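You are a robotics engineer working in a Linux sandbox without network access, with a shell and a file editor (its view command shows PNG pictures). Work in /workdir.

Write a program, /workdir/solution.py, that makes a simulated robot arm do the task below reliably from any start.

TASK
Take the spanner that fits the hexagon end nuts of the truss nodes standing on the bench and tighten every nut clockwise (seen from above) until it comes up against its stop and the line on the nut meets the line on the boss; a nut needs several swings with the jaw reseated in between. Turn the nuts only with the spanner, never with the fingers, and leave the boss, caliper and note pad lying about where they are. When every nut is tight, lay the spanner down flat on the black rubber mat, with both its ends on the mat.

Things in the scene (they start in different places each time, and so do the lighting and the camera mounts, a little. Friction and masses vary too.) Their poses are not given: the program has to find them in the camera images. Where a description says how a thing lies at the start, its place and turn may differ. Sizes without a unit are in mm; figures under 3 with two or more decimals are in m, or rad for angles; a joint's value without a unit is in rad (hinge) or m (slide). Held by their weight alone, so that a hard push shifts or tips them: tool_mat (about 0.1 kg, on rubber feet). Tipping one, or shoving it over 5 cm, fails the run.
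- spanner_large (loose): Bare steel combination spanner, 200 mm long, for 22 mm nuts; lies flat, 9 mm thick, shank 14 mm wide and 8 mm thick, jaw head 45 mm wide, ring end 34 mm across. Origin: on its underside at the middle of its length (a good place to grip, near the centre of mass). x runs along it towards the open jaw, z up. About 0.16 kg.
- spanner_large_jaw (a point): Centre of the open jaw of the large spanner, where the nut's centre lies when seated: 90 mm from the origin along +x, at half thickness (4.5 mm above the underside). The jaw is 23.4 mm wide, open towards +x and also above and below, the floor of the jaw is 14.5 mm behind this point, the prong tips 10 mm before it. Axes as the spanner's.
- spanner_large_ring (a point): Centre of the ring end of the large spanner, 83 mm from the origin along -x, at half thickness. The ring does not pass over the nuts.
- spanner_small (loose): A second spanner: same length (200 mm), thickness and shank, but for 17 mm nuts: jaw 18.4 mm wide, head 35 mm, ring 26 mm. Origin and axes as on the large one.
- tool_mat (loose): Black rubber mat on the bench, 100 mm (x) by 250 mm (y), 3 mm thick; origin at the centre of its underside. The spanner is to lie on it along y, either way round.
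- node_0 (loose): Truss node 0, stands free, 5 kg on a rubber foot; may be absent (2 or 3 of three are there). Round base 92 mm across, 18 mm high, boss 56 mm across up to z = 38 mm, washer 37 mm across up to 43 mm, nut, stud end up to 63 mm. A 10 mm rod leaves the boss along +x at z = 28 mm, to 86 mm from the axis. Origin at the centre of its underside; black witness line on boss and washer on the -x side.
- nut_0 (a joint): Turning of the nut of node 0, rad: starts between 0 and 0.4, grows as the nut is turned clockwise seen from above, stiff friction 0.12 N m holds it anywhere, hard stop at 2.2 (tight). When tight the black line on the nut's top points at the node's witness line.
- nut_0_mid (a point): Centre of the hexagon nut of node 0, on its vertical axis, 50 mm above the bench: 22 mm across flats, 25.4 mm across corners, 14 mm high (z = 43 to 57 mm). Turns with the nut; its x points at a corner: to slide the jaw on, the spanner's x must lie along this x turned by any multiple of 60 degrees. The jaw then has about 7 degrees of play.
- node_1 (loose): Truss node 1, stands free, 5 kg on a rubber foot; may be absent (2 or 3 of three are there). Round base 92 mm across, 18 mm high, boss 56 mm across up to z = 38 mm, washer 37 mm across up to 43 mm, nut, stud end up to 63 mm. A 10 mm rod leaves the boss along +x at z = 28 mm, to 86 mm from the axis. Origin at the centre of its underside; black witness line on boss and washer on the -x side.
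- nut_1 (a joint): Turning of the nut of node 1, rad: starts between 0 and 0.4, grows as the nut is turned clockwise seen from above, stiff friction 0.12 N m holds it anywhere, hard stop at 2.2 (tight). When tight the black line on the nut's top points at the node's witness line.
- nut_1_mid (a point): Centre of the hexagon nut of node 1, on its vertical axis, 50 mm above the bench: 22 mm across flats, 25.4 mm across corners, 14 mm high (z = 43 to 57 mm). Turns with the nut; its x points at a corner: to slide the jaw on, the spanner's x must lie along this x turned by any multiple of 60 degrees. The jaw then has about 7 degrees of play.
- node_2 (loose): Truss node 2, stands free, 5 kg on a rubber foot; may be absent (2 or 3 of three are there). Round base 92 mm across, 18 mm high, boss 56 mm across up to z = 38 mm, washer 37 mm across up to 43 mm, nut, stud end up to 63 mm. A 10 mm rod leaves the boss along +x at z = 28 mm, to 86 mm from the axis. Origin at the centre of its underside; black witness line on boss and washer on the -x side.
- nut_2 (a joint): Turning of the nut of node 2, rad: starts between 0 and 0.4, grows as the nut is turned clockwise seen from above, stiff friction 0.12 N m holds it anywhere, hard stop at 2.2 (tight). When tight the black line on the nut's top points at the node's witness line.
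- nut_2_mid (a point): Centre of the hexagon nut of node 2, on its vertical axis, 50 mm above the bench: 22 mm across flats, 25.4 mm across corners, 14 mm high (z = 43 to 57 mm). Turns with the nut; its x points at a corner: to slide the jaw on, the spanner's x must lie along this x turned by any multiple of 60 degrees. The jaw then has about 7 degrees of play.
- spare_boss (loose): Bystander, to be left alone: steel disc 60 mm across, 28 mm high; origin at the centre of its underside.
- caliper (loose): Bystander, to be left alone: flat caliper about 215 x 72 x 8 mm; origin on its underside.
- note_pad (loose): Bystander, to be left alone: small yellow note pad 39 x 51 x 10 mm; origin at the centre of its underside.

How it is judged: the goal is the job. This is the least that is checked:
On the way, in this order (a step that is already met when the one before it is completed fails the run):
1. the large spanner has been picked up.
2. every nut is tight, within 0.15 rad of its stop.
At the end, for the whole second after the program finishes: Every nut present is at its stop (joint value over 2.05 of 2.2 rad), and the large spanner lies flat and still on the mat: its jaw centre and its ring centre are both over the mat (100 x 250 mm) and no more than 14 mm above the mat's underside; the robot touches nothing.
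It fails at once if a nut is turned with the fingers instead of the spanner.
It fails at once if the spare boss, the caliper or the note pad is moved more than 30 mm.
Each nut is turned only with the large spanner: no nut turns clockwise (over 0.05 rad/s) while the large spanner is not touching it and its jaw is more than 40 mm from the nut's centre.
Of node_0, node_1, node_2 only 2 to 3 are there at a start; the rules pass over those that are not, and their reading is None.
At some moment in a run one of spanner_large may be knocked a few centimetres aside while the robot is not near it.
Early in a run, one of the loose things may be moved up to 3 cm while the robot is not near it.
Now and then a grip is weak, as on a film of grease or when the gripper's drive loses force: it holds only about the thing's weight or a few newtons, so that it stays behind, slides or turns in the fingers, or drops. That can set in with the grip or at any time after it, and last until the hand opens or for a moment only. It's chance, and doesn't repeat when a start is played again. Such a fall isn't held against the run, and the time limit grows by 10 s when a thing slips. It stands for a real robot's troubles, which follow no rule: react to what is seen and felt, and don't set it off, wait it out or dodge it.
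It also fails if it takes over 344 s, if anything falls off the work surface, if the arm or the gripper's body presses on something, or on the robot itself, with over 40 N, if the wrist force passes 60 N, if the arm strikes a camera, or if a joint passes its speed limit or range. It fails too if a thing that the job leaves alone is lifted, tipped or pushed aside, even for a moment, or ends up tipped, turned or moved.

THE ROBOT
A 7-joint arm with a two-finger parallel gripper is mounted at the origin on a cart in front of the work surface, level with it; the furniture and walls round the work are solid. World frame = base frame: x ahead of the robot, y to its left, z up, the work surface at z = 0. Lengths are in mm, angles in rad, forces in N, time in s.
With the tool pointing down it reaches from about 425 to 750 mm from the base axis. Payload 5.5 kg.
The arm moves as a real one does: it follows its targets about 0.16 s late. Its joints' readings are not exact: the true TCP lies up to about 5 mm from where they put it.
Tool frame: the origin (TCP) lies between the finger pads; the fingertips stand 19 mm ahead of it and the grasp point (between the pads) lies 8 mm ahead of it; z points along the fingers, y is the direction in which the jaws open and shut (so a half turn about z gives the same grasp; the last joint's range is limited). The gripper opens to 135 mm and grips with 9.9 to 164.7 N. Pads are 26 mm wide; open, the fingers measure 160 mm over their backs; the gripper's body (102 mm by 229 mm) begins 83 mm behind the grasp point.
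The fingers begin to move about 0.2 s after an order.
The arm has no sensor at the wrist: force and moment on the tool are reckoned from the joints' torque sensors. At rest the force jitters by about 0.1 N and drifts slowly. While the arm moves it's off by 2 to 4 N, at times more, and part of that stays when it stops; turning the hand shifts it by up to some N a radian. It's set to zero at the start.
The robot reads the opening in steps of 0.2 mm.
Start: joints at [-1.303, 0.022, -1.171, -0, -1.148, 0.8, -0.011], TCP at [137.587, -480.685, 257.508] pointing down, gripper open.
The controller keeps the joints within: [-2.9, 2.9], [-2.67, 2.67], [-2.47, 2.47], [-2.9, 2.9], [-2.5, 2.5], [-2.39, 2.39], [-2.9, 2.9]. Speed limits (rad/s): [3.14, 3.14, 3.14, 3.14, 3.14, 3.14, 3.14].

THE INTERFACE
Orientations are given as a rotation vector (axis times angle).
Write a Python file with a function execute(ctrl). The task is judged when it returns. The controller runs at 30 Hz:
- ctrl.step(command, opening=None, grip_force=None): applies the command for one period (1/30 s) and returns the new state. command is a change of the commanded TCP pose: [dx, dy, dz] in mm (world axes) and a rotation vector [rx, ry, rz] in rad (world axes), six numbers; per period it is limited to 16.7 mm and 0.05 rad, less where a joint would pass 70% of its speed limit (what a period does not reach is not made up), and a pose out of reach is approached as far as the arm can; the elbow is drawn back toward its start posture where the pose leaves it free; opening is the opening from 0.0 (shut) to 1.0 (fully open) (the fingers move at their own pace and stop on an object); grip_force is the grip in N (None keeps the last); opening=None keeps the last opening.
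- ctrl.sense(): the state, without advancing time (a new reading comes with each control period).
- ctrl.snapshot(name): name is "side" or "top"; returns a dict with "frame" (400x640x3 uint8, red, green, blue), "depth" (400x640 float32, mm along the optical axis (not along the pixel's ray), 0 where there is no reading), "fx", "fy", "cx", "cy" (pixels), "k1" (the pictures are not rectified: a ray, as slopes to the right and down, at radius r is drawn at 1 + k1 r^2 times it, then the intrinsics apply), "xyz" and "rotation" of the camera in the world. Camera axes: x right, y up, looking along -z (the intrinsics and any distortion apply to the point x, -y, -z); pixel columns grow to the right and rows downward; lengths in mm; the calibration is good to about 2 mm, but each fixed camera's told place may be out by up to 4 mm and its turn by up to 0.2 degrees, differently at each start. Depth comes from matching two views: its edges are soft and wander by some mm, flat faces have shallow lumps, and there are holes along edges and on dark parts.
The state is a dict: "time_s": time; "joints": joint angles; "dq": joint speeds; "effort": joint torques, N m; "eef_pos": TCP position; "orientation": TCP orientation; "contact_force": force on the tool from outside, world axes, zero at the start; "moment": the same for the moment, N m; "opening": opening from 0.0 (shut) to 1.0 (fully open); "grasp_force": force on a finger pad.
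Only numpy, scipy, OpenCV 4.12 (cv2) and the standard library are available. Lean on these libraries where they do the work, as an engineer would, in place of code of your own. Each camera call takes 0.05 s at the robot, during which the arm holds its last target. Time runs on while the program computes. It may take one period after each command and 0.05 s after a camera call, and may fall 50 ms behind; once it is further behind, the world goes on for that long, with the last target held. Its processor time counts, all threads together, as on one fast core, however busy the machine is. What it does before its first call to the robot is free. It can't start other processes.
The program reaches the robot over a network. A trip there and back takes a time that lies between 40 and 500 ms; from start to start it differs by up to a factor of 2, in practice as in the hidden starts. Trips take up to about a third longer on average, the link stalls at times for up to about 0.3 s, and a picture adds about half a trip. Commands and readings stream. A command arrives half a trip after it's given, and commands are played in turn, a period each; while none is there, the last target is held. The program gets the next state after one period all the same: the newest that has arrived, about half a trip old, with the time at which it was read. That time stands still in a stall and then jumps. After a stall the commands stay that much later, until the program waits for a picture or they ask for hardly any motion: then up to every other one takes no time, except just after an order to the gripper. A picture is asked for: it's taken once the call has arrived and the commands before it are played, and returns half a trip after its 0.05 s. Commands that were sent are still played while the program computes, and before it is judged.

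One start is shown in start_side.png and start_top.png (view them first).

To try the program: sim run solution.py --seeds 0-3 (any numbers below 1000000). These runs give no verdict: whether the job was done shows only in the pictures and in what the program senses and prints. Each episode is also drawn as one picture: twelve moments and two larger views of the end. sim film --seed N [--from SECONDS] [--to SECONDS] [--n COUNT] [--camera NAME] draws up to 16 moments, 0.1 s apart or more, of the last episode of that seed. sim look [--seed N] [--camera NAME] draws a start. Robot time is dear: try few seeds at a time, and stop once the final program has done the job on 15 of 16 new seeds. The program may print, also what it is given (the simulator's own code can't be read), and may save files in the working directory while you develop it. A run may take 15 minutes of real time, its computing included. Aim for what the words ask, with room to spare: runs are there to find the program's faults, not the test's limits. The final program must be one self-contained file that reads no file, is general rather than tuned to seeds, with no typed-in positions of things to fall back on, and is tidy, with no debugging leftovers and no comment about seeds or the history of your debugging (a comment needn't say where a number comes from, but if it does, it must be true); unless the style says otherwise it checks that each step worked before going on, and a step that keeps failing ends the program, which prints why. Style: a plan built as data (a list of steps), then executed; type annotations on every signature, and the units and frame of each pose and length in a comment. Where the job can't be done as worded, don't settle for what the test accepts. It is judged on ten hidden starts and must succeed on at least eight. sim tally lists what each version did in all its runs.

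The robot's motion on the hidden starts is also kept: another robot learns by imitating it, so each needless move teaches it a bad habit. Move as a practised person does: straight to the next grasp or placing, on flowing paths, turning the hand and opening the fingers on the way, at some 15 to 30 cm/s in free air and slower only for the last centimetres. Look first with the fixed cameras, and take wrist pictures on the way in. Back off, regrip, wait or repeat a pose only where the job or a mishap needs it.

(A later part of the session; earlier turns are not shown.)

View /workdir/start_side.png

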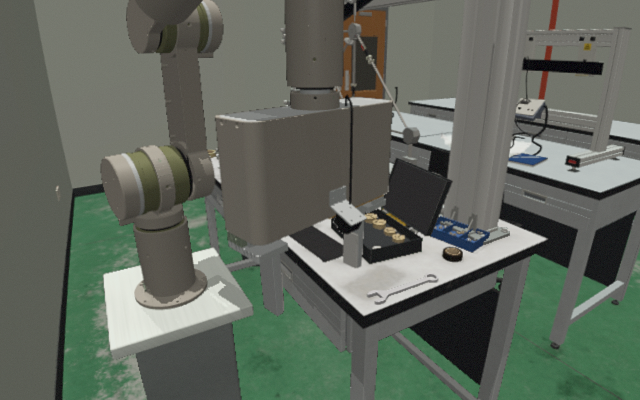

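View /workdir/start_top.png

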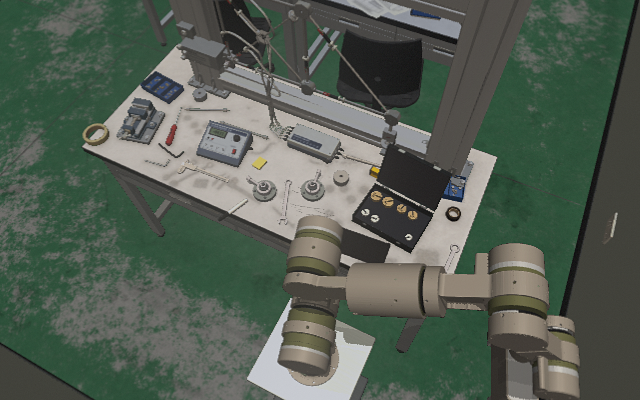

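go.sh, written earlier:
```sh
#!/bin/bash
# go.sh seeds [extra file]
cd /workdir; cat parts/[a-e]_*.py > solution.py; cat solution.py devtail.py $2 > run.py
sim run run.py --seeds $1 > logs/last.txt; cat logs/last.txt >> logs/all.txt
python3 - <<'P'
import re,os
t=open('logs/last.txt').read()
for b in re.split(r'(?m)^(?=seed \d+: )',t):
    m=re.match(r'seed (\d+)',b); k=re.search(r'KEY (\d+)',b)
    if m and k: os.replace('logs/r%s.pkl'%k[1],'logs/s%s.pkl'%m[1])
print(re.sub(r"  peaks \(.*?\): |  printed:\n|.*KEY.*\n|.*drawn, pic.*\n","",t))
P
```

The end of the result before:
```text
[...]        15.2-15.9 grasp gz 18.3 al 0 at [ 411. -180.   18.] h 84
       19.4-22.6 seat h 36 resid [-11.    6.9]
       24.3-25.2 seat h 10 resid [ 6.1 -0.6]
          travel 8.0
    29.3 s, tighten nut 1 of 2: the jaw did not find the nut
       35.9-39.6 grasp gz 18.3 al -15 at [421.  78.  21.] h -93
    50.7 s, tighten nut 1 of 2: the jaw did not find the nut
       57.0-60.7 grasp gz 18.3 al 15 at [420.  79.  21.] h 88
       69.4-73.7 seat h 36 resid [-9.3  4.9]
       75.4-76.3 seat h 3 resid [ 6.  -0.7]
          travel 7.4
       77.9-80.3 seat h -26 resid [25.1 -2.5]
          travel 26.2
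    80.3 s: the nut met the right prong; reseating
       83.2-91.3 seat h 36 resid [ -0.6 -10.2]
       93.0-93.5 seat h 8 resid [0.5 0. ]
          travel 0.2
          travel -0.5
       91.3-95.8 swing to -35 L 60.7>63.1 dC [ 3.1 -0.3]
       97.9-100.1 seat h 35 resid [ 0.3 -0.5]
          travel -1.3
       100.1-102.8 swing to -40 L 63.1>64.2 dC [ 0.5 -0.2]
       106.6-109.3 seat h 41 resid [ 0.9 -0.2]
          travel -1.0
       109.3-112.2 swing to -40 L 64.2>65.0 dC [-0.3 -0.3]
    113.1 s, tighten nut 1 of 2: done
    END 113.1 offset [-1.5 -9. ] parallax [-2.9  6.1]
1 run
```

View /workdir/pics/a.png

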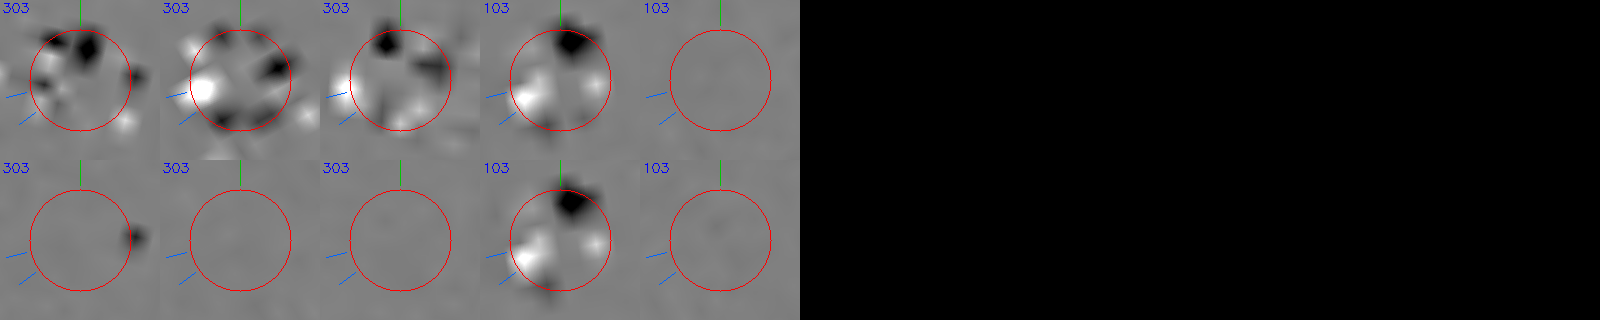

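```bash
cd /workdir && cat > /tmp/e16.py <<'P'
from ed import sub
sub('e_job.py',
'''            # Turned a little, a seated jaw bottoms at the same depth again; one that was not either slips further on
            # or, with its left prong on the nut, is pushed back.
''','''            # Turned a little, a seated jaw bottoms at the same depth again. With the left or right prong on the nut
            # it ends up to 10 mm further back or forward; a jaw that was half on slips home by more than that.
''','if travel < 0 or trial','if travel < 10 or trial')
P
PYTHONPATH=. python3 /tmp/e16.py; ./go.sh 1000-1003 | grep -v 'travel\|seat h\|swing to'; md5sum solution.py; awk 'length>120' solution.py; python3 -m pyflakes solution.py; grep -n -i 'dbg\|debug\|seed' solution.py; python3 - <<'P'
s=open('/workdir/nuts.py').read()
s+='''
out=[]
for s in sys.argv[1:]:
    log,pics,nodes=pickle.load(open('logs/s%s.pkl'%s,'rb')); row=[]
    for shot in ([p[3] for p in pics if p[0]=='top'][0],[p[3] for p in pics if p[0]=='top'][-1],[p[3] for p in pics if p[2]=='put_on_mat'][-1]):
        v=View(shot); im=cv2.resize(shot['frame'][...,::-1].copy(),None,fx=2.4,fy=2.4,interpolation=cv2.INTER_CUBIC)
        c=v.pixels(np.array([[540,300,0.] if len(row)<2 else [430,40,20.]]))[0]*2.4; o=cv2.getRectSubPix(im,(530,300),tuple(map(float,c))); cv2.putText(o,s,(5,20),0,.7,(0,255,255),2); row.append(o)
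    out.append(np.hstack(row))
a=cv2.imread('pics/a.png'); cv2.imwrite('pics/a.png',np.vstack([a[:,:1590]]+out))
'''
open('/workdir/chk.py','w').write(s)
P
python3 chk.py 1000 1001 1002 1003
```

View /workdir/pics/a.png

```text
seed 1000: ran (57.01 s, 4.89 s of it while the program computed)
{'wrist_N': 23.14, 'joint_speed': 0.42}
    1.4 s, survey the bench: done
       7.8-12.7 grasp gz 18.3 al -15 at [496. 292.  18.] h 34
    12.7 s, pick up the large spanner: done
    31.9 s, tighten nut 1 of 2: done
    46.6 s, tighten nut 2 of 2: done
    52.2 s, lay the spanner on the mat: done
    END 52.2 offset [-3.6 -0.4] parallax [-8.8 -2.6]
seed 1001: ran (78.6 s, 5.1 s of it while the program computed)
{'wrist_N': 24.53, 'joint_speed': 0.42}
    1.4 s, survey the bench: done
       9.0-13.9 grasp gz 18.3 al 0 at [485. 329.  18.] h 195
    13.9 s, pick up the large spanner: done
    33.3 s, tighten nut 1 of 3: done
    53.0 s, tighten nut 2 of 3: done
    68.7 s, tighten nut 3 of 3: done
    74.0 s, lay the spanner on the mat: done
    END 74.0 offset [-1.9  4. ] parallax [-0.  10.1]
seed 1002: ran (59.08 s, 4.47 s of it while the program computed)
{'wrist_N': 22.12, 'joint_speed': 0.42}
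    1.4 s, survey the bench: done
       7.6-12.6 grasp gz 18.3 al 0 at [545. 219.  18.] h 95
    12.6 s, pick up the large spanner: done
    31.6 s, tighten nut 1 of 2: done
    48.1 s, tighten nut 2 of 2: done
    54.2 s, lay the spanner on the mat: done
    END 54.2 offset [-0.7  5.8] parallax [-7.8 -9.1]
seed 1003: ran (71.95 s, 5.33 s of it while the program computed)
{'wrist_N': 22.78, 'joint_speed': 0.46}
    1.4 s, survey the bench: done
       7.7-12.3 grasp gz 18.3 al 0 at [394. 322.  18.] h -79
    12.3 s, pick up the large spanner: done
    31.9 s, tighten nut 1 of 3: done
    46.5 s, tighten nut 2 of 3: done
    62.1 s, tighten nut 3 of 3: done
    67.5 s, lay the spanner on the mat: done
    END 67.5 offset [-0.1  0.5] parallax [-6.2 -4.8]
4 run

75429da8b1eb7b800c45afdb05bbe044  solution.py
```

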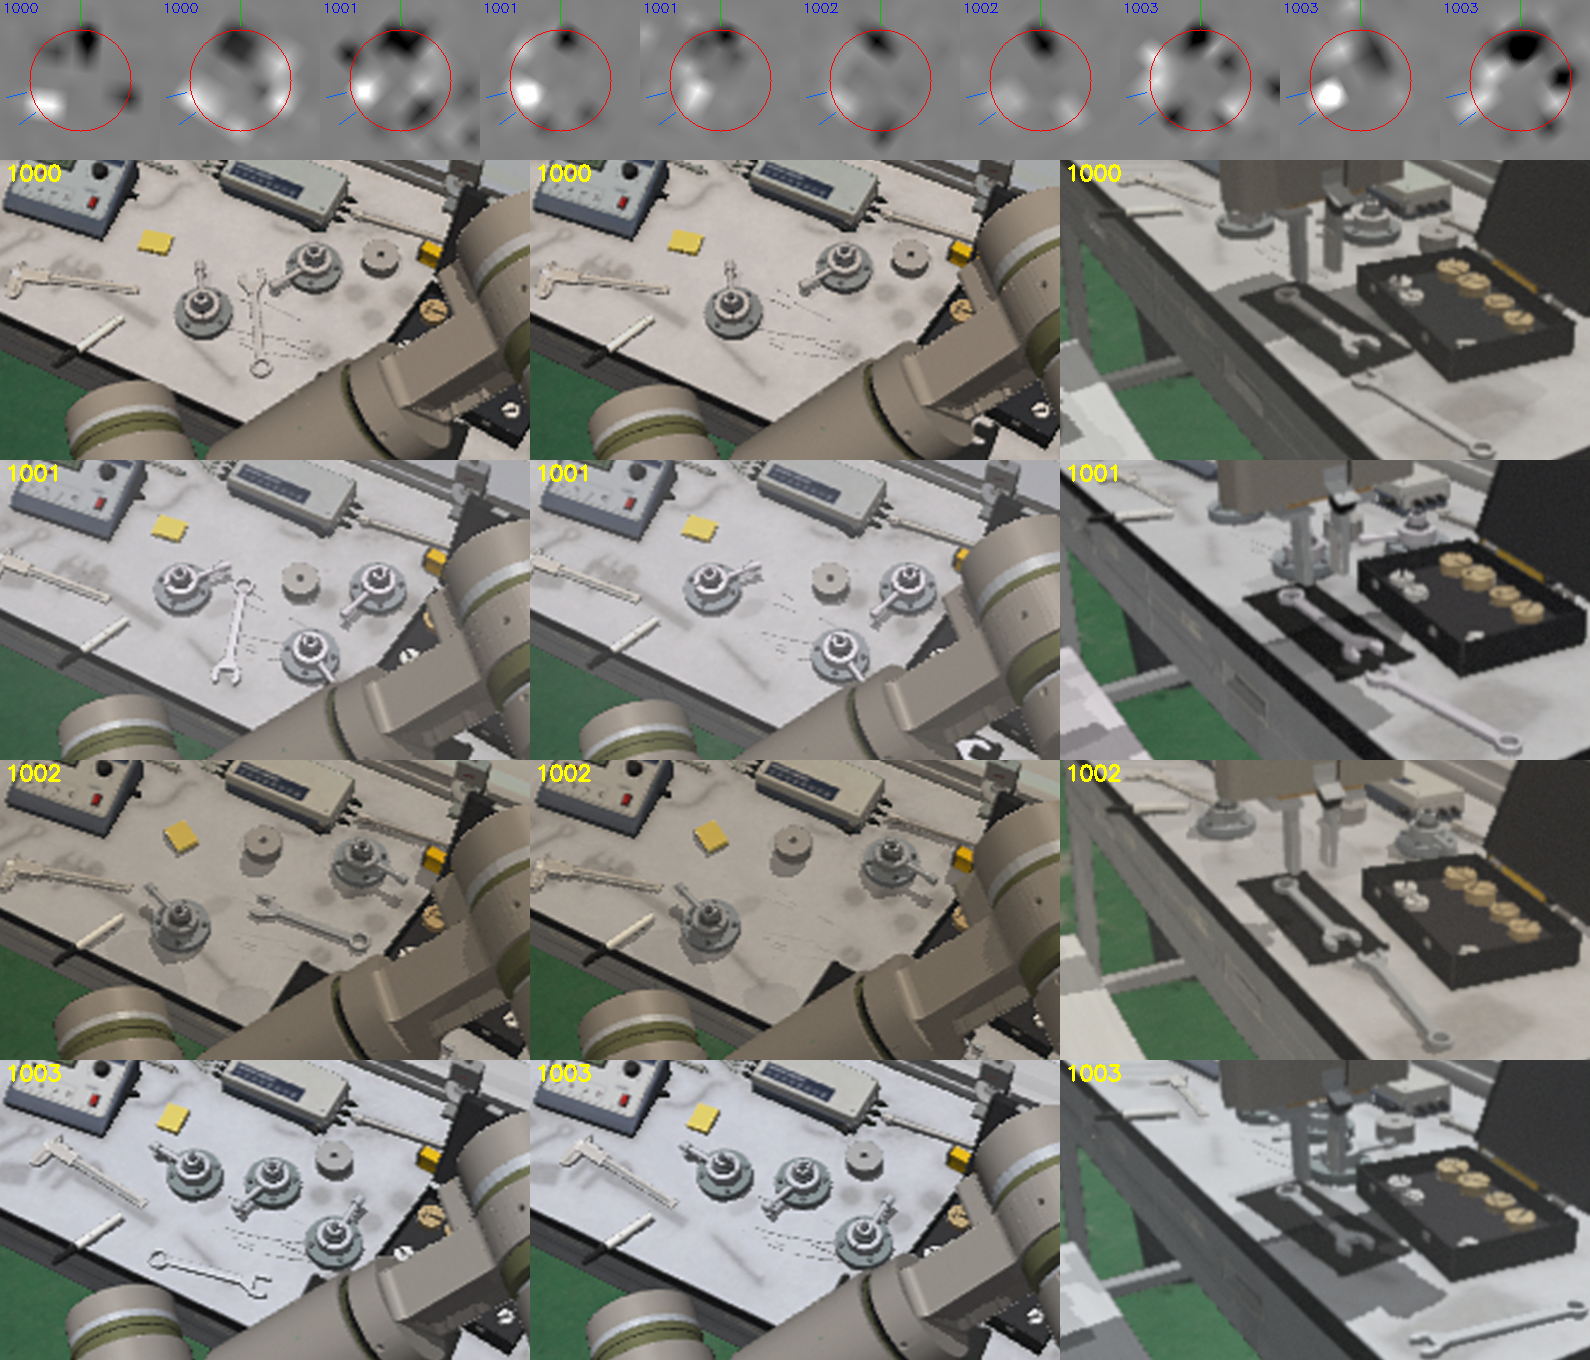

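```bash
cd /workdir && ./go.sh 1004-1007 | grep -v 'travel\|seat h\|swing to'; python3 chk.py 1004 1005 1006 1007
```

View /workdir/pics/a.png

```text
seed 1004: ran (176.8 s, 8.89 s of it while the program computed)
{'wrist_N': 45.0, 'joint_speed': 0.54}
    1.4 s, survey the bench: done
    12.5 s, pick up the large spanner: a finger landed on something beside the spanner
       14.6-19.6 grasp gz 17.1 al 0 at [ 501. -240.   18.] h 135
    19.6 s, pick up the large spanner: done
    27.4 s, tighten nut 1 of 3: the spanner met something in its swing
       33.4-38.0 grasp gz 17.8 al 0 at [439.  99.  21.] h 87
    a node has moved by 15 mm
    44.8 s, tighten nut 1 of 3: the jaw did not find the nut
       50.8-54.4 grasp gz 17.8 al -15 at [428.  71.  21.] h 87
    68.5 s, tighten nut 1 of 3: the jaw did not find the nut
       74.5-78.3 grasp gz 17.8 al 15 at [439. 102.  21.] h 89
    79.2 s, tighten nut 1 of 3: the grip gave way (13 N at 13.8 mm)
       83.0-86.6 grasp gz 17.8 al 0 at [438.  86.  21.] h 89
    100.6 s, tighten nut 1 of 3: the jaw did not find the nut
       106.5-110.3 grasp gz 17.8 al 0 at [438.  86.  21.] h 89
    123.4 s, tighten nut 1 of 3: the spanner met something in its swing
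       129.3-132.9 grasp gz 17.8 al -15 at [437.  67.  21.] h 89
    139.7 s, tighten nut 1 of 3: the jaw did not find the nut
       145.7-149.3 grasp gz 17.8 al 15 at [439. 102.  21.] h 89
    163.6 s, tighten nut 1 of 3: the spanner met something in its swing
    Giving up: could not tighten nut 1 of 3 in 8 attempts.
    END 169.7 offset [0. 0.] parallax [-1.3  1.1]
seed 1005: ran (74.91 s, 5.18 s of it while the program computed)
{'wrist_N': 23.26, 'joint_speed': 0.46}
    1.4 s, survey the bench: done
       8.0-12.9 grasp gz 18.2 al 0 at [ 429. -179.   18.] h 98
    12.9 s, pick up the large spanner: done
    32.1 s, tighten nut 1 of 3: done
    47.4 s, tighten nut 2 of 3: done
    63.7 s, tighten nut 3 of 3: done
    70.0 s, lay the spanner on the mat: done
    END 70.0 offset [-1.5 -0. ] parallax [10.  14.2]
seed 1006: ran (73.01 s, 6.58 s of it while the program computed)
{'wrist_N': 18.88, 'joint_speed': 0.43}
    1.4 s, survey the bench: done
       7.8-12.7 grasp gz 18.2 al 0 at [ 419. -189.   18.] h 90
    12.7 s, pick up the large spanner: done
    13.5 s, tighten nut 1 of 2: the grip gave way (13 N at 13.8 mm)
       15.5-20.5 grasp gz 18.3 al 0 at [ 418. -187.   18.] h 89
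    21.4 s, tighten nut 1 of 2: the grip gave way (15 N at 13.8 mm)
       23.2-28.3 grasp gz 18.3 al -15 at [ 417. -201.   18.] h 89
    46.8 s, tighten nut 1 of 2: done
    62.2 s, tighten nut 2 of 2: done
    68.2 s, lay the spanner on the mat: done
    END 68.2 offset [-1.  -1.9] parallax [-3.  -6.3]
seed 1007: ran (59.38 s, 4.84 s of it while the program computed)
{'wrist_N': 18.87, 'joint_speed': 0.44}
    1.4 s, survey the bench: done
       8.0-13.1 grasp gz 18.2 al 0 at [ 427. -191.   18.] h 95
    13.1 s, pick up the large spanner: done
    32.8 s, tighten nut 1 of 2: done
    48.1 s, tighten nut 2 of 2: done
    54.4 s, lay the spanner on the mat: done
    END 54.4 offset [1.  2.1] parallax [-4.9 -3.8]
4 run
```

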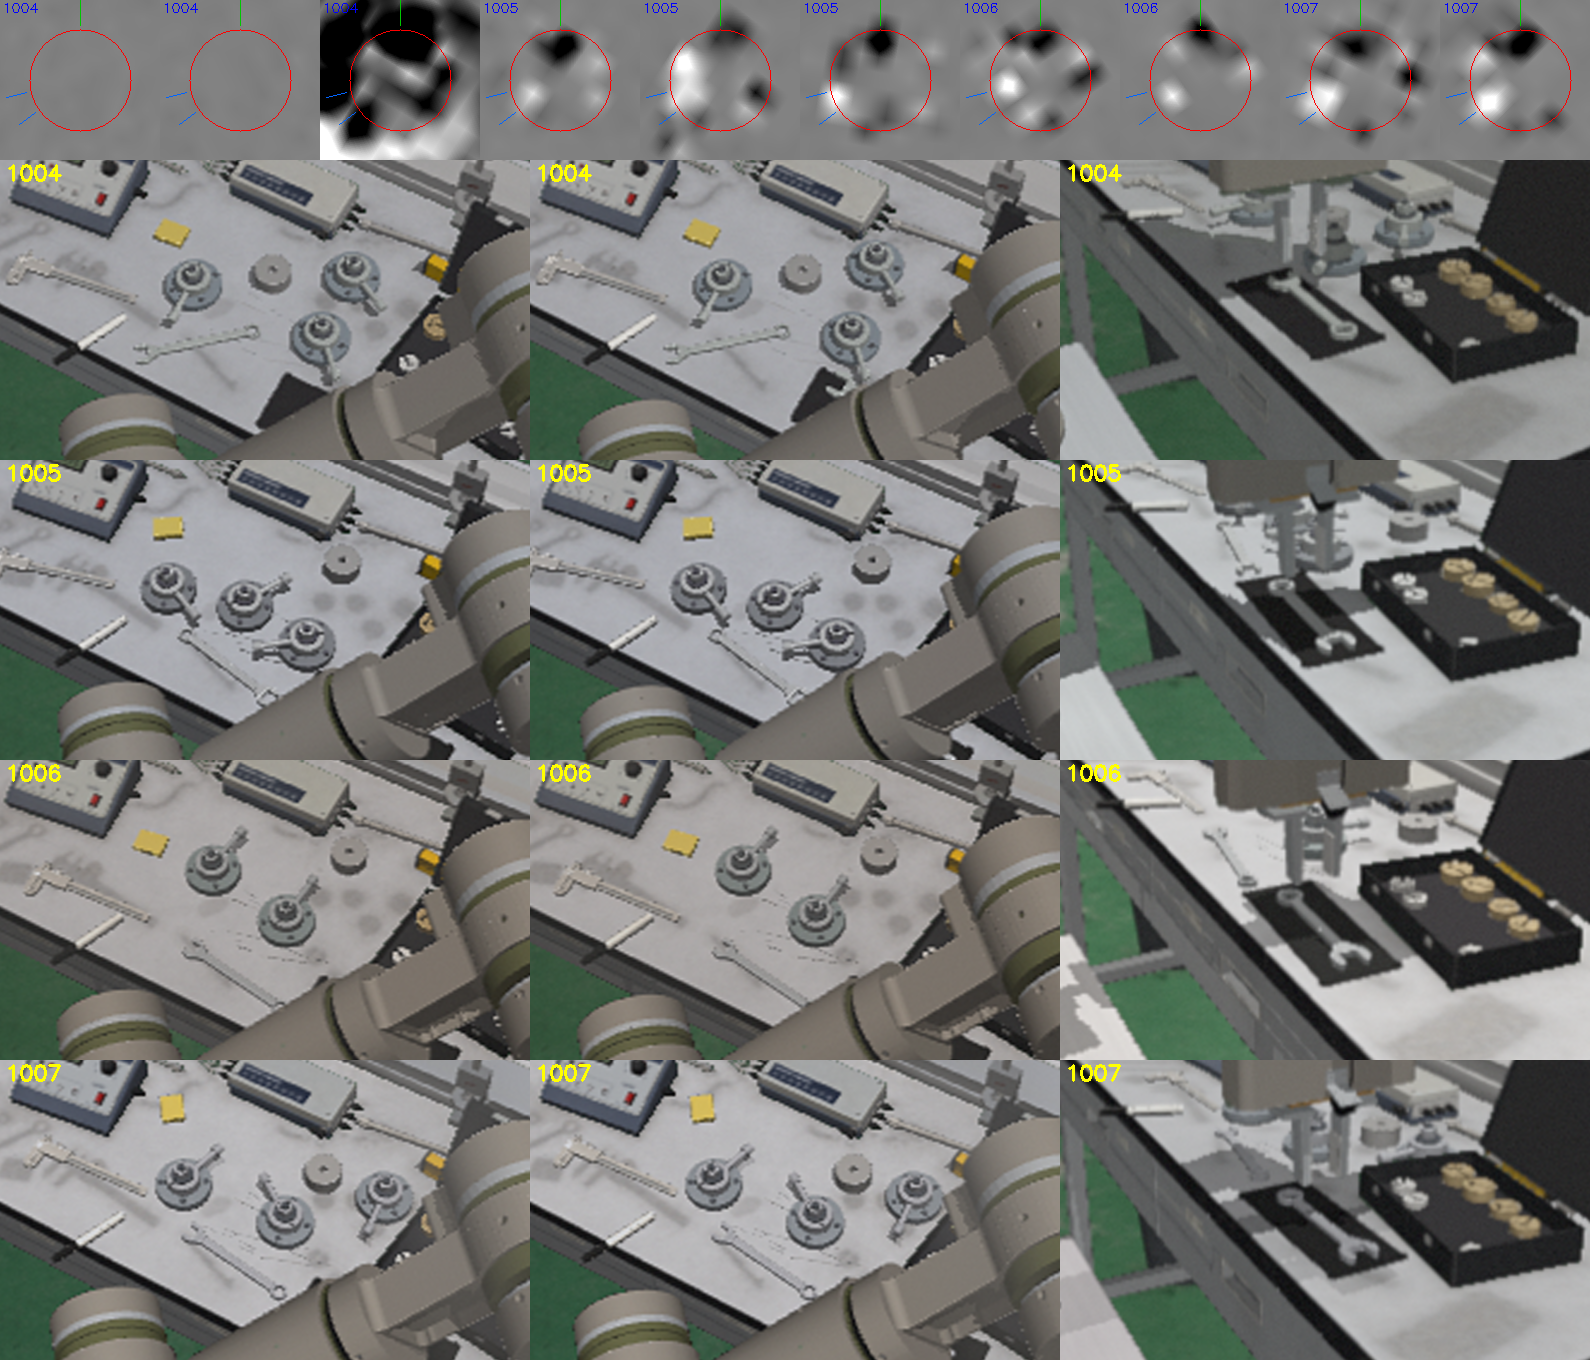

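```bash
cd /workdir; cat parts/c_plan.py parts/d_arm.py parts/e_job.py
```

```bash
cd /workdir; cat parts/a_head.py parts/b_vision.py; cat go.sh devtail.py
```

```bash
cd /workdir; grep -n "1004" logs/all.txt | head; ls -lt | head -20; sim tally | tail -20
```

```text


# ---------------------------------------------------------------- planning
# The hand's "heading" is that of the spanner it holds (tool x points at the ring end).

FINGERTIP = 19.0  # mm from the TCP down to the fingertips
JAW = 90.0  # mm from the spanner's middle to the centre of its jaw
SEATED = 1.8  # mm that the jaw's centre is past the nut's when the nut's corner meets the jaw's floor
WORK_Z = 48.0  # mm, world height of the jaw's underside on a nut
CARRY_Z = 82.0  # mm, least world height of the jaw's underside when the spanner is carried
PITCH = 0.2  # rad by which the handle is raised at work, so that it passes over the other nuts
FIRST_GAP = 40.0  # mm from the jaw's centre to the nut's when the jaw is lowered beside it
CLEAR_GAP = 31.0  # mm between them when the spanner swings back
PRONG_GAP = 20.0  # mm between them when the tip of a prong meets the nut
WRIST_RANGE = 2.8  # rad that the heading may differ from the TCP's bearing
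TRIAL = 0.5  # rad into the first swing with a new grip at which the jaw's seat is tested
FLAT = np.pi / 3  # rad between two ways of putting the jaw on the hexagon
NUT_STOP = 2.2  # rad, the nut's turn when tight
NUT_START = 0.2  # rad, the middle of the range of its turn at the start
LAG = 0.17  # rad by which the nut trails the jaw that drives it
LEAN = 0.36  # rad by which the jaw ends past the tight nut: its play and then some pressure on the stop


@dataclass(frozen=True)
class Swing:
    """One stroke of the seated spanner, clockwise between two world headings (rad)."""
    start: float
    end: float


def patch(x0: float, x1: float, half_width: float) -> Array:
    """Points (mm, hand frame) that cover a rectangle along x."""
    xs = np.linspace(x0, x1, int((x1 - x0) / 7) + 2)
    ys = np.linspace(-half_width, half_width, int(half_width / 3.5) + 2)
    return np.stack(np.meshgrid(xs, ys), -1).reshape(-1, 2)


# Outlines with room to spare on all sides, each with its height (mm) over the spanner's underside.
HELD_SPANNER = (np.vstack([patch(-112, 112, 30), patch(-22, 22, 34)]), 0)
HAND_BODY = (patch(-55, 78, 132), 72)
HAND_BRACKET = (patch(0, 120, 45), 55)


class Terrain:
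    """How high the things on the bench stand (mm, world), from the depth pictures and the nodes' known shape."""
    CELL = 6.0  # mm
    CORNER = np.array([150.0, -600.0])  # mm, world
    SIZE = (130, 250)

    def __init__(self, views: Iterable[View], nodes: list[Pose]) -> None:
        self.heights = np.zeros(self.SIZE)
        window = np.ones((5, 5), np.uint8)
        for view in views:
            even = cv2.morphologyEx(view.depth, cv2.MORPH_GRADIENT, window) < 70
            seen = even & (view.shot["depth"] > 0) & (view.points[..., 0] > WORK_AREA[0, 0] + 60) & (view.height < 300)
            points = np.column_stack([view.points[seen, :2], cv2.medianBlur(view.height, 3)[seen]])
            for node in nodes:
                local = turned(points[:, :2] - node.xy, -node.heading)
                points = points[(np.hypot(*local.T) > 62) & (np.abs(local - (60, 0)) > (45, 22)).any(1)]
            np.maximum.at(self.heights, self.cells(points[:, :2]), points[:, 2])
        self.heights = ndimage.grey_opening(ndimage.grey_closing(self.heights, 2), 3)  # fill gaps, drop stray points
        self.heights[self.heights < 24] = 0  # within the depth's noise
        self.nodes = nodes

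    def cells(self, xy: Array) -> tuple[Array, Array]:
        """Map indices of world points (mm)."""
        index = np.clip(((xy - self.CORNER) // self.CELL).astype(int), 0, np.array(self.SIZE) - 1)
        return index[..., 0], index[..., 1]

    def under(self, points: Array, skip: Pose | None = None) -> Array:
        """Height (mm) of what stands at each of some world points (mm), leaving out one node."""
        heights = self.heights[self.cells(points)]
        for node in self.nodes:
            if skip is None or np.linalg.norm(node.xy - skip.xy) > 45:
                local = turned(points - node.xy, -node.heading)
                radius = np.hypot(*local.T)
                rod = (np.abs(local - (57, 0)) < (31, 9)).all(1)
                heights = np.maximum(heights, np.select([radius < 14, radius < 28, rod, radius < 46], [63, 43, 39, 18]))
        return heights

    def holds_up(self, spanner: Pose, slack: float) -> bool:
        """Whether a spanner could lie in a pose, give or take `slack` (mm): both halves borne, and inside nothing."""
        def gaps(points: Array) -> Array:
            tops = np.minimum(self.under(spanner.xy + turned(points, spanner.heading)), 43)  # a nut may be in the jaw
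            return spanner.z + spanner.slope * np.clip(points[:, 0], -90, 90) - tops

        halves = patch(-105 - slack, 10, 25 + slack), patch(-10, 105 + slack, 25 + slack)
        return (all(gaps(half).min() < 12 for half in halves)
                and (slack > 0 or np.sort(gaps(patch(-90, 90, 0)))[5] > -14))

    def least_height(self, xy: Array, heading: float, pitch: float, skip: Pose | None = None) -> float:
        """Height (mm) of the jaw's underside at which spanner or hand would touch something; TCP at xy (mm, world)."""
        return float(max((self.under(xy + turned(points, heading), skip) - above - (JAW - points[:, 0]) * pitch).max()
                         for points, above in (HELD_SPANNER, HAND_BODY, HAND_BRACKET)))


def off_bearing(xy: Array, heading: float) -> float:
    """Angle (rad) from the bearing of a TCP place (mm, world) to a heading: the last joint's turn."""
    return float(wrap(heading - np.arctan2(xy[1], xy[0])))


def swing_room(terrain: Terrain, node: Pose, heading: float) -> float:
    """Room (mm) under the spanner on a node's nut, and drawn back from it, at a heading (rad); negative if barred."""
    room = np.inf
    for gap in (0, FIRST_GAP):
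        xy = node.xy - (JAW + gap) * unit(heading)
        if not 390 < np.linalg.norm(xy) < 735 or abs(off_bearing(xy, heading)) > WRIST_RANGE - 0.2:
            return -1.0
        room = min(room, WORK_Z + gap * PITCH - terrain.least_height(xy, heading, PITCH, node))
    return room


def plan_swings(terrain: Terrain, node: Pose, turn: float, heading_now: float) -> list[Swing]:
    """Swings that bring a nut, taken to be turned by `turn` (rad), against its stop; empty if there is no room."""
    bearing = float(np.arctan2(node.xy[1], node.xy[0]))
    headings = bearing + np.linspace(-np.pi, np.pi, 73)
    room = np.array([swing_room(terrain, node, heading) for heading in headings])
    best: tuple[float, list[Swing]] = (np.inf, [])
    corner = bearing + wrap(node.heading - turn - bearing, FLAT)
    for start, first_stroke in product(corner + FLAT * np.arange(-2, 4), np.arange(0.51, 1.8, 0.06)):
        low = start - first_stroke
        swings, left = [Swing(start, low)], NUT_STOP - turn - (first_stroke - LAG)
        while left > 0:
            start = low + LAG + FLAT
            last = left < FLAT + 0.25
            swings.append(Swing(start, start - left - LEAN if last else low))
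            left = 0 if last else left - FLAT
        if len(swings) == 1:
            swings = [Swing(start, start - (NUT_STOP - turn) - LEAN)]
        span = (headings > min(s.end for s in swings) - 0.09) & (headings < max(s.start for s in swings) + 0.09)
        if room[span].min() > 3:
            cost = (2.5 * len(swings) + max(28 - room[span].min(), 0) / 8 + 0.06 * span.sum()
                    + 0.5 * abs(headings[span].mean() - bearing) + 0.3 * abs(swings[0].start - heading_now))
            best = min(best, (cost, swings), key=lambda option: option[0])
    return best[1]


def plan_grasp(terrain: Terrain, spanner: Pose, preferred: float, widest: float) -> tuple[float, float]:
    """Where to grip (mm from the middle towards the jaw) and how wide to open (mm), so that the fingers have room."""
    def cost(option: tuple[float, float]) -> float:
        along, width = option
        fingers = spanner.xy + turned(patch(along - 19, along + 19, width / 2 + 18), spanner.heading)
        return terrain.under(fingers).max() + abs(along - preferred) / 30 + (widest - width) / 12

    return min(product((0.0, -15.0, 15.0, -30.0, 30.0), (widest, 42.0, 32.0)), key=cost)


# ---------------------------------------------------------------- the arm

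PERIOD = 1 / 30  # s
MAX_SHIFT, MAX_TURN = 16.0, 0.048  # mm and rad per period, just inside the controller's limits
FREE_SPEED, NEAR_SPEED = 270.0, 110.0  # mm/s in free air and close to things
TURN_SPEED = 1.25  # rad/s
STROKE = 135.0  # mm, the gripper's full opening
GRIP, GENTLE = 45.0, 12.0  # N, for holding the spanner and for closing on it
SHANK = 14.0  # mm


class GripLost(StepFailed):
    """The spanner is no longer held firmly."""


@dataclass(frozen=True)
class Reading:
    """What the robot reported at one moment."""
    time: float  # s
    tcp: Array  # mm, world
    heading: float  # rad, world
    force: Array  # N on the tool, world
    width: float  # mm between the pads
    squeeze: float  # N on a pad


@dataclass(frozen=True)
class Leg:
    """A stretch of a move, given by its end."""
    tcp: Array  # mm, world
    heading: float  # rad, world
    speed: float  # mm/s
    pitch: float = 0.0  # rad, jaw down


class Arm:
    """Keeps the commanded pose of the downward-pointing hand, and the readings that come back."""

    def __init__(self, ctrl: Any) -> None:
        self.ctrl = ctrl
        state = ctrl.sense()
        self.readings = [self.decode(state)]
        self.tcp, self.heading = self.now.tcp, self.now.heading  # commanded; mm and rad, world
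        self.pitch = 0.0  # rad, commanded
        self.orientation = Rotation.from_rotvec(state["orientation"])
        self.width = STROKE  # mm, commanded
        self.grip = GENTLE  # N, commanded
        self.needed: float | None = None  # N, least squeeze that counts as holding; None with an empty hand

    @staticmethod
    def decode(state: dict[str, Any]) -> Reading:
        """A state of the controller as a reading."""
        tcp = np.array(state["eef_pos"], float)
        back = -Rotation.from_rotvec(state["orientation"]).as_matrix()[:, 0]
        heading = np.arctan2(tcp[1], tcp[0]) + off_bearing(tcp, np.arctan2(back[1], back[0]))
        return Reading(state["time_s"], tcp, float(heading), np.array(state["contact_force"], float),
                       state["opening"] * STROKE, state["grasp_force"])

    @property
    def now(self) -> Reading:
        """The newest reading."""
        return self.readings[-1]

    def force(self, count: int = 3) -> Array:
        """Force on the tool (N, world), averaged over the last readings."""
        return np.mean([r.force for r in self.readings[-count:]], 0)

    def send(self, tcp: Array, heading: float, pitch: float | None = None) -> None:
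        """Command a TCP place (mm, world), a heading and maybe a new pitch (rad) for one period, and watch the grip."""
        pose = np.r_[self.tcp, self.heading, self.pitch]
        wanted = np.r_[tcp, heading, self.pitch if pitch is None else pitch] - pose
        pose += wanted / max(1.0, np.linalg.norm(wanted[:3]) / MAX_SHIFT, np.linalg.norm(wanted[3:]) / MAX_TURN)
        orientation = Rotation.from_euler("xyz", [np.pi, -pose[4], pose[3] + np.pi])
        change = np.r_[pose[:3] - self.tcp, (orientation * self.orientation.inv()).as_rotvec()]
        reading = self.decode(self.ctrl.step(change, self.width / STROKE, self.grip))
        self.tcp, self.heading, self.pitch, self.orientation = pose[:3], pose[3], pose[4], orientation
        if reading.time > self.now.time:
            self.readings.append(reading)
        latest = self.readings[-2:]
        if self.needed is not None and all(r.squeeze < self.needed or abs(r.width - SHANK) > 4 for r in latest):
            self.needed = None
            raise GripLost(f"the grip gave way ({self.now.squeeze:.0f} N at {self.now.width:.1f} mm)")

    def hold(self, until: Callable[[], bool], limit: float) -> bool:
        """Keep the pose until a condition is met or a time limit (s) runs out; tells which."""
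        for _ in range(int(limit / PERIOD)):
            if until():
                return True
            self.send(self.tcp, self.heading)
        return until()

    def glide(self, legs: list[Leg], ease: float = 0.45) -> None:
        """Pass smoothly along some legs; corners, start and end are rounded over `ease` seconds."""
        poses, times = [np.r_[self.tcp, self.heading, self.pitch]], [0.0]
        for leg in legs:
            poses.append(np.r_[leg.tcp, leg.heading, leg.pitch])
            change = poses[-1] - poses[-2]
            turn = np.hypot(change[3], 2.5 * change[4])
            times.append(times[-1] + max(np.linalg.norm(change[:3]) / leg.speed, turn / TURN_SPEED, 1e-3))
        window = np.hanning(int(ease / PERIOD) + 2)[1:-1]
        ticks = PERIOD * np.arange(2 - len(window), times[-1] / PERIOD + len(window))
        path = np.column_stack([np.convolve(np.interp(ticks, times, axis), window / window.sum(), "valid")
                                for axis in np.transpose(poses)])
        for pose in path:
            self.send(pose[:3], pose[3], pose[4])

    def lower(self, z: float, touching: Callable[[], bool]) -> bool:
        """Creep down to a TCP height (mm, world) unless something is touched first; tells whether it was."""
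        for _ in range(int(20 / PERIOD)):
            if touching() or self.now.tcp[2] < z + 0.9:
                break
            next_z = max(z, self.tcp[2] - 14 * PERIOD, self.now.tcp[2] - 3.5)  # never far ahead of the arm
            self.send(np.r_[self.tcp[:2], min(self.tcp[2], next_z)], self.heading)
        return touching()

    def unload(self) -> None:
        """Take the fingertips just off what they press on; the sticking joints need a far larger order for that."""
        rest = np.r_[self.tcp[:2], self.now.tcp[2] + 1.5]
        for _ in range(int(2 / PERIOD)):
            if self.now.squeeze < 0.3:
                break
            self.send(np.r_[rest[:2], min(self.tcp[2] + 40 * PERIOD, rest[2] + 10)], self.heading)
        self.send(rest, self.heading)
        self.hold(lambda: False, 0.7)
        self.hold(lambda: self.now.tcp[2] < rest[2] + 1, 2.0)

    def arc_to(self, xy: Array, heading: float, z_from: float, z_to: float, pitch: float = 0.0) -> list[Leg]:
        """Legs from the present place to another (mm, world) that keep their distance from the robot's base."""
        shares = np.linspace(0, 1, 9)[1:]
        line = self.tcp[:2] + shares[:, None] * (xy - self.tcp[:2])
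        radii = np.linalg.norm(line, axis=1)
        least = np.minimum(np.interp(shares, (0, 1), (np.linalg.norm(self.tcp[:2]), radii[-1])), 430)
        line *= np.maximum(least / radii, 1)[:, None]
        return [Leg(np.r_[p, z_from + s * (z_to - z_from)], self.heading + s * (heading - self.heading), FREE_SPEED,
                    self.pitch + s * (pitch - self.pitch)) for p, s in zip(line, shares)]

    def look(self, camera: int) -> View:
        """A picture from one of the cameras."""
< truncated lines 286-554 >
...it lies."""
        arm, mat = self.arm, self.mat
        bearing = float(np.arctan2(mat.xy[1], mat.xy[0]))
        heading = min((bearing + off_bearing(mat.xy, mat.heading + k * np.pi) for k in (0, 1)),
                      key=lambda h: abs(h - arm.heading))
        xy = mat.xy + self.offset + self.along * unit(heading)
        arm.glide(self.carry(np.r_[xy, self.tcp_z(MAT_Z + 9)], heading, 0.0))
        self.spanner = None
        arm.hold(lambda: arm.now.tcp[2] < arm.tcp[2] + 5, 1.5)
        rest = arm.force(6)[2]
        arm.lower(self.tcp_z(MAT_Z + 0.3), lambda: arm.force(2)[2] - rest > 6)
        self.let_go()
        arm.glide([Leg(arm.tcp + (0, 0, 65), heading, 150.0)])
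        side = arm.look(SIDE)
        expected = self.as_seen(replace(self.released, z=MAT_Z), SIDE)
        change = self.changes(side, SIDE)
        found = max((fit(side, change, LARGE, replace(expected, heading=expected.heading + flip), (50, 30), 0.06, 2)
                     for flip in (0, np.pi)), key=lambda pose: pose.score)
        if found.score > 0.3:
            self.spanner, self.sure = replace(self.as_seen(found, SIDE, -1), z=0.0), True

    def let_go(self) -> None:
        """Open the fingers where they are."""
        arm = self.arm
        if self.gripped:
            self.gripped = False
            last = next((r for r in reversed(arm.readings) if abs(r.width - SHANK) < 4 and r.squeeze > 0.3), arm.now)
            self.released = Pose(last.tcp[:2] - self.offset - self.along * unit(last.heading), last.heading)
        arm.needed, arm.width, arm.grip = None, max(arm.width, 36.0), GENTLE
        arm.hold(lambda: arm.now.width > 24, 2.0)

    def lay_down(self) -> None:
        """Put the spanner on the mat and check that both its ends are well on it."""
        self.pick_up()
        self.refresh(self.arm.look(SIDE))
        self.put_on_mat()
        if self.spanner is None:
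            self.find_again()
        ends = self.spanner.xy + np.outer((JAW, -83), unit(self.spanner.heading))  # centres of jaw and ring
        if self.spanner.z > 0 or (np.abs(turned(ends - self.mat.xy, -self.mat.heading)) > (115, 40)).any():
            raise StepFailed("the spanner does not lie well on the mat")

    # ------------------------------------------------------------ working a nut

    def jaw(self, reading: Reading) -> Array:
        """Centre of the held spanner's jaw (mm, world) at a reading."""
        return reading.tcp[:2] + self.lever * unit(reading.heading)

    def place_jaw(self, centre: Array, heading: float, gap: float = 0.0) -> Array:
        """TCP place (mm, world) with the jaw at nut height, a gap (mm) short of a centre (mm, world)."""
        reach = self.lever + gap
        return np.r_[centre - reach * unit(heading), self.tcp_z(WORK_Z) + reach * np.tan(PITCH)]

    def round_nut(self, centre: Array, gap: float, start: float, end: float) -> list[Leg]:
        """Legs that take the jaw round a centre (mm, world), a gap (mm) away, between two headings (rad, world)."""
        return [Leg(self.place_jaw(centre, h, gap), h, FREE_SPEED, PITCH) for h in np.linspace(start, end, 10)[1:]]

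    def tighten(self, node: Node) -> None:
        """Bring a nut against its stop; one that a mishap may have turned back gets a swing more."""
        while not node.tight:
            self.pick_up()
            if self.misses:
                top, side = self.go_to_lookout()
                self.refresh(side, top)
            else:
                self.refresh(self.arm.look(SIDE))
            self.work(node)

    def work(self, node: Node) -> None:
        """Take the spanner to a nut, swing and reseat until it is turned as far as it goes, and draw the jaw off."""
        arm = self.arm
        swings = plan_swings(self.terrain, node.pose, node.turn, arm.heading)
        if not swings:
            raise StepFailed("there is no room to swing the spanner")
        centre = node.pose.xy + self.offset if node.felt is None else node.felt
        heading = swings[0].start
        centre = centre + (0.0, 0.0, 8.0, -8.0)[self.misses % 4] * unit(heading + np.pi / 2)
        legs = self.carry(self.place_jaw(centre, heading, FIRST_GAP), heading, PITCH)
        arm.glide([*legs, Leg(self.place_jaw(centre, heading, 27 if self.gauged else 37), heading, 40.0, PITCH)])
        self.spanner = None
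        for swing, following in zip(swings, [*swings[1:], None]):
            self.on_nut = node
            centre = node.felt = self.stroke(node, centre, swing)
            node.turn = min(node.turn + swing.start - swing.end - LAG, NUT_STOP)
            self.offset, self.gauged = centre - node.pose.xy, True
            legs = [Leg(self.place_jaw(centre, swing.end, CLEAR_GAP), swing.end, 60.0, PITCH)]
            if following is not None:
                legs += self.round_nut(centre, CLEAR_GAP, swing.end, following.start)
                legs.append(Leg(self.place_jaw(centre, following.start, 22), following.start, 40.0, PITCH))
            elif node.disturbed:
                node.turn, node.disturbed = NUT_STOP - FLAT, False
            else:
                node.tight = True
            arm.glide(legs, ease=0.3)
            self.on_nut = None

    def stroke(self, node: Node, centre: Array, swing: Swing) -> Array:
        """Seat the jaw on a nut expected at a centre (mm, world) and swing it; returns the centre as traced."""
        arm = self.arm
        for _ in range(3):
            arm.hold(lambda: np.linalg.norm(arm.now.tcp - arm.tcp) < 8, 1.5)
            rest = arm.force(5)
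            try:
                self.misses += 1
                centre = self.seat(centre, swing.start, rest)
                self.misses = 0
                return self.swing(centre, swing, rest)
            except GripLost:
                self.misses = 0
                node.turn = min(node.turn + max(swing.start - arm.now.heading - LAG - 0.1, 0), NUT_STOP)
                raise
            except OnProng as miss:
                print(f"{arm.now.time:.1f} s: {miss}; reseating")
                back = Leg(self.place_jaw(centre, arm.heading, CLEAR_GAP), arm.heading, 60.0, PITCH)
                # The nut is a jaw's depth further on than was thought; place and lever share the blame.
                centre = centre + turned((PRONG_GAP / 2, 9 * miss.side), swing.start)
                self.lever -= PRONG_GAP / 2
                arm.glide([back, *self.round_nut(centre, CLEAR_GAP + PRONG_GAP, arm.heading, swing.start)], ease=0.3)
        raise StepFailed("the nut kept meeting a prong")

    def seat(self, centre: Array, heading: float, rest: Array) -> Array:
        """Slide the jaw onto a nut expected at a centre (mm, world), giving way sideways; returns the centre as felt.

        `rest` is the force reading (N, world) in free air; it is kept up to date until the jaw is near the nut.
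        """
        arm = self.arm
        first = len(arm.readings)

        def jaw_at(reading: Reading) -> Array:
            return turned(self.jaw(reading) - centre, -heading)

        depth, aside = turned(arm.tcp[:2] + self.lever * unit(heading) - centre, -heading)  # commanded, mm
        shallowest = SEATED - (6 if self.gauged else 11)
        stuck = 0.0  # s spent wiggling
        for _ in range(int(25 / PERIOD)):
            along, across = turned((arm.force() - rest)[:2], -heading)
            reached = jaw_at(arm.now)
            if reached[0] < (-21 if self.gauged else -29) and abs(along) < 4:
                rest += 0.15 * (arm.now.force - rest)
            if reached[0] > SEATED + (16 if self.gauged else 26) or abs(reached[1]) > 16:
                raise StepFailed("the jaw did not find the nut")
            recent = arm.readings[first:][-9:]
            still = len(recent) == 9 and reached[0] - jaw_at(recent[0])[0] < 0.5 and along < -7
            between_wiggles = stuck % 2.4 <= PERIOD
            if still and (reached[0] > shallowest or (stuck > 4 and between_wiggles and not self.gauged)):
                return self.jaw(arm.now) - SEATED * unit(arm.now.heading)
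            if still or not between_wiggles:
                stuck += PERIOD
            if stuck > 7.2:
                raise StepFailed("the jaw jammed short of the nut's flats")
            phase = 2 * np.pi * stuck / 2.4
            depth = min(depth + PERIOD * float(np.clip(1.4 * (16 + along), -4, 20)), max(depth, reached[0] + 6))
            aside += PERIOD * 0.55 * dead_zone(across, -1.5, 1.5)
            sway, twist = (2 + stuck) * np.sin(phase), 0.1 * np.sin(phase)
            aim = centre + (aside + sway) * unit(heading + np.pi / 2)
            arm.send(self.place_jaw(aim, heading + twist, -depth), heading + twist)
        raise StepFailed("the jaw did not bottom on the nut")

    def turn(self, centre: Array, end: float, rest: Array) -> Array:
        """Turn the seated spanner about a centre (mm, world) to a heading (rad), giving way; returns the new centre."""
        arm = self.arm
        start = arm.heading
        count = max(int((start - end) / (0.55 if self.gauged else 0.35) / PERIOD), 1)
        speeds = np.sin(np.pi / 2 * np.clip(np.minimum(np.arange(count) + 1, count - np.arange(count)) / 10, 0, 1))
        centre = centre + unit(start)  # lightly pressed on
        for share in np.cumsum(speeds) / speeds.sum():
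            heading = start + share * (end - start)
            along, across = turned((arm.force() - rest)[:2], -arm.now.heading)
            if np.hypot(along, across) > 35:
                raise StepFailed("the spanner met something in its swing")
            give = (np.clip(0.4 * dead_zone(along, -9, -3), -6, 1.2), 0.5 * dead_zone(across, -2.5, 2.5))
            centre = centre + PERIOD * turned(give, arm.now.heading)
            arm.send(self.place_jaw(centre, heading, -SEATED), heading)
        arm.hold(lambda: arm.now.heading < end + 0.03, 1.5)
        return centre

    def swing(self, centre: Array, swing: Swing, rest: Array) -> Array:
        """Swing the seated spanner and check that it stayed on the nut; returns the centre (mm, world) as traced."""
        arm = self.arm
        first = len(arm.readings) - 1
        while not self.gauged:
            # Turned a little, a seated jaw bottoms at the same depth again. With the left or right prong on the nut
            # it ends up to 10 mm further back or forward; a jaw that was half on slips home by more than that.
            trial = max(arm.heading - TRIAL, swing.end)
            centre = self.seat(self.turn(centre, trial, rest), trial, rest)
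            travel = endwise_travel(arm.readings[first:])
            if abs(travel) < 4.2:
                break
            self.on_nut.disturbed, first = True, len(arm.readings) - 1
            if travel < 10 or trial - swing.end < 0.4:
                raise OnProng(1 if travel < 0 else -1)
        self.turn(centre, swing.end, rest)

        # The spanner's axis always passes through the nut, and the jaw's floor rests on it.
        trace = arm.readings[first:]
        headings = np.array([r.heading for r in trace])
        tcps = np.array([r.tcp[:2] for r in trace])
        ahead, left = unit(headings).T, unit(headings + np.pi / 2).T
        pushed = (np.array([(r.force - rest)[:2] for r in trace]) * left).sum(1)
        rows = np.vstack([np.c_[left, np.zeros(len(trace))], 0.5 * np.c_[ahead, -np.ones(len(trace))]])
        values = np.r_[(tcps * left).sum(1) + pushed / 7, 0.5 * ((tcps * ahead).sum(1) - SEATED)]
        solution = np.linalg.lstsq(rows, values)[0]
        scatter = float(np.std(rows @ solution - values))
        if (arm.now.heading > swing.end + 0.06 or scatter > 2 or abs(solution[2] - self.lever) > 14
                or not -13 < endwise_travel(trace) < 8):
            raise StepFailed("the jaw did not stay on the nut")
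        self.lever = float(solution[2])
        return solution[:2]

    # ------------------------------------------------------------ mishaps

    def recover(self) -> None:
        """After a failed step: get clear of the nut, and put down or let go of the spanner so as to take it afresh."""
        arm = self.arm
        arm.needed = None
        if self.on_nut is not None and not self.on_nut.tight:
            self.on_nut.disturbed = True
        just_lifted = self.spanner is not None and np.linalg.norm(arm.now.tcp - np.r_[self.spanner.xy, GRIP_Z]) < 45
        if not just_lifted and not self.sure:
            self.spanner = None
        if self.gripped and abs(arm.now.width - SHANK) < 4 and not just_lifted:
            arm.needed = 0.0  # any grip will do to get it to the mat
            try:
                if self.on_nut is not None:
                    arm.glide([Leg(arm.tcp + CLEAR_GAP * np.r_[-unit(arm.heading), PITCH], arm.heading, 40.0, PITCH)])
                self.put_on_mat()
            except GripLost:
                print("the spanner fell on the way to the mat")
        elif arm.width > 0 and arm.now.squeeze > 0.3:
            arm.glide([Leg(arm.tcp + (0, 0, 25), arm.heading, 60.0)])
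        unmoved = just_lifted and self.gripped and self.spanner.z == 0 and arm.tcp[2] < self.tcp_z(MAT_Z + 1)
        self.on_nut = None
        self.let_go()
        if unmoved:
            self.spanner, self.sure = replace(self.released, score=self.spanner.score), True


@dataclass(frozen=True)
class Step:
    """One entry of the plan."""
    name: str
    action: Callable[[], None]


def make_plan(job: Job) -> list[Step]:
    """The steps of the job, with the nuts in the order that gives the shortest way from the spanner to the mat."""
    def length(order: tuple[Node, ...]) -> float:
        stops = np.array([job.spanner.xy, *(node.pose.xy for node in order), job.mat.xy])
        return float(np.linalg.norm(np.diff(stops, axis=0), axis=1).sum())

    order = min(permutations(job.nodes), key=length)
    return [Step("pick up the large spanner", job.pick_up),
            *(Step(f"tighten nut {k + 1} of {len(order)}", partial(job.tighten, node)) for k, node in enumerate(order)),
            Step("lay the spanner on the mat", job.lay_down)]


def run_step(job: Job, step: Step) -> bool:
    """Carry out a step, recovering and trying again when it fails; tells whether it was done."""
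    for attempt in range(ATTEMPTS):
        job.tries = attempt
        try:
            step.action()
        except StepFailed as failure:
            print(f"{job.arm.now.time:.1f} s, {step.name}: {failure}")
            job.recover()
        else:
            print(f"{job.arm.now.time:.1f} s, {step.name}: done")
            return True
    print(f"Giving up: could not {step.name} in {ATTEMPTS} attempts.")
    return False


def execute(ctrl: Any) -> None:
    """Look, plan, and work through the plan until it is done or a step keeps failing."""
    job = Job(Arm(ctrl))
    if run_step(job, Step("survey the bench", job.survey)):
        for step in make_plan(job):
            if not run_step(job, step):
                break
```

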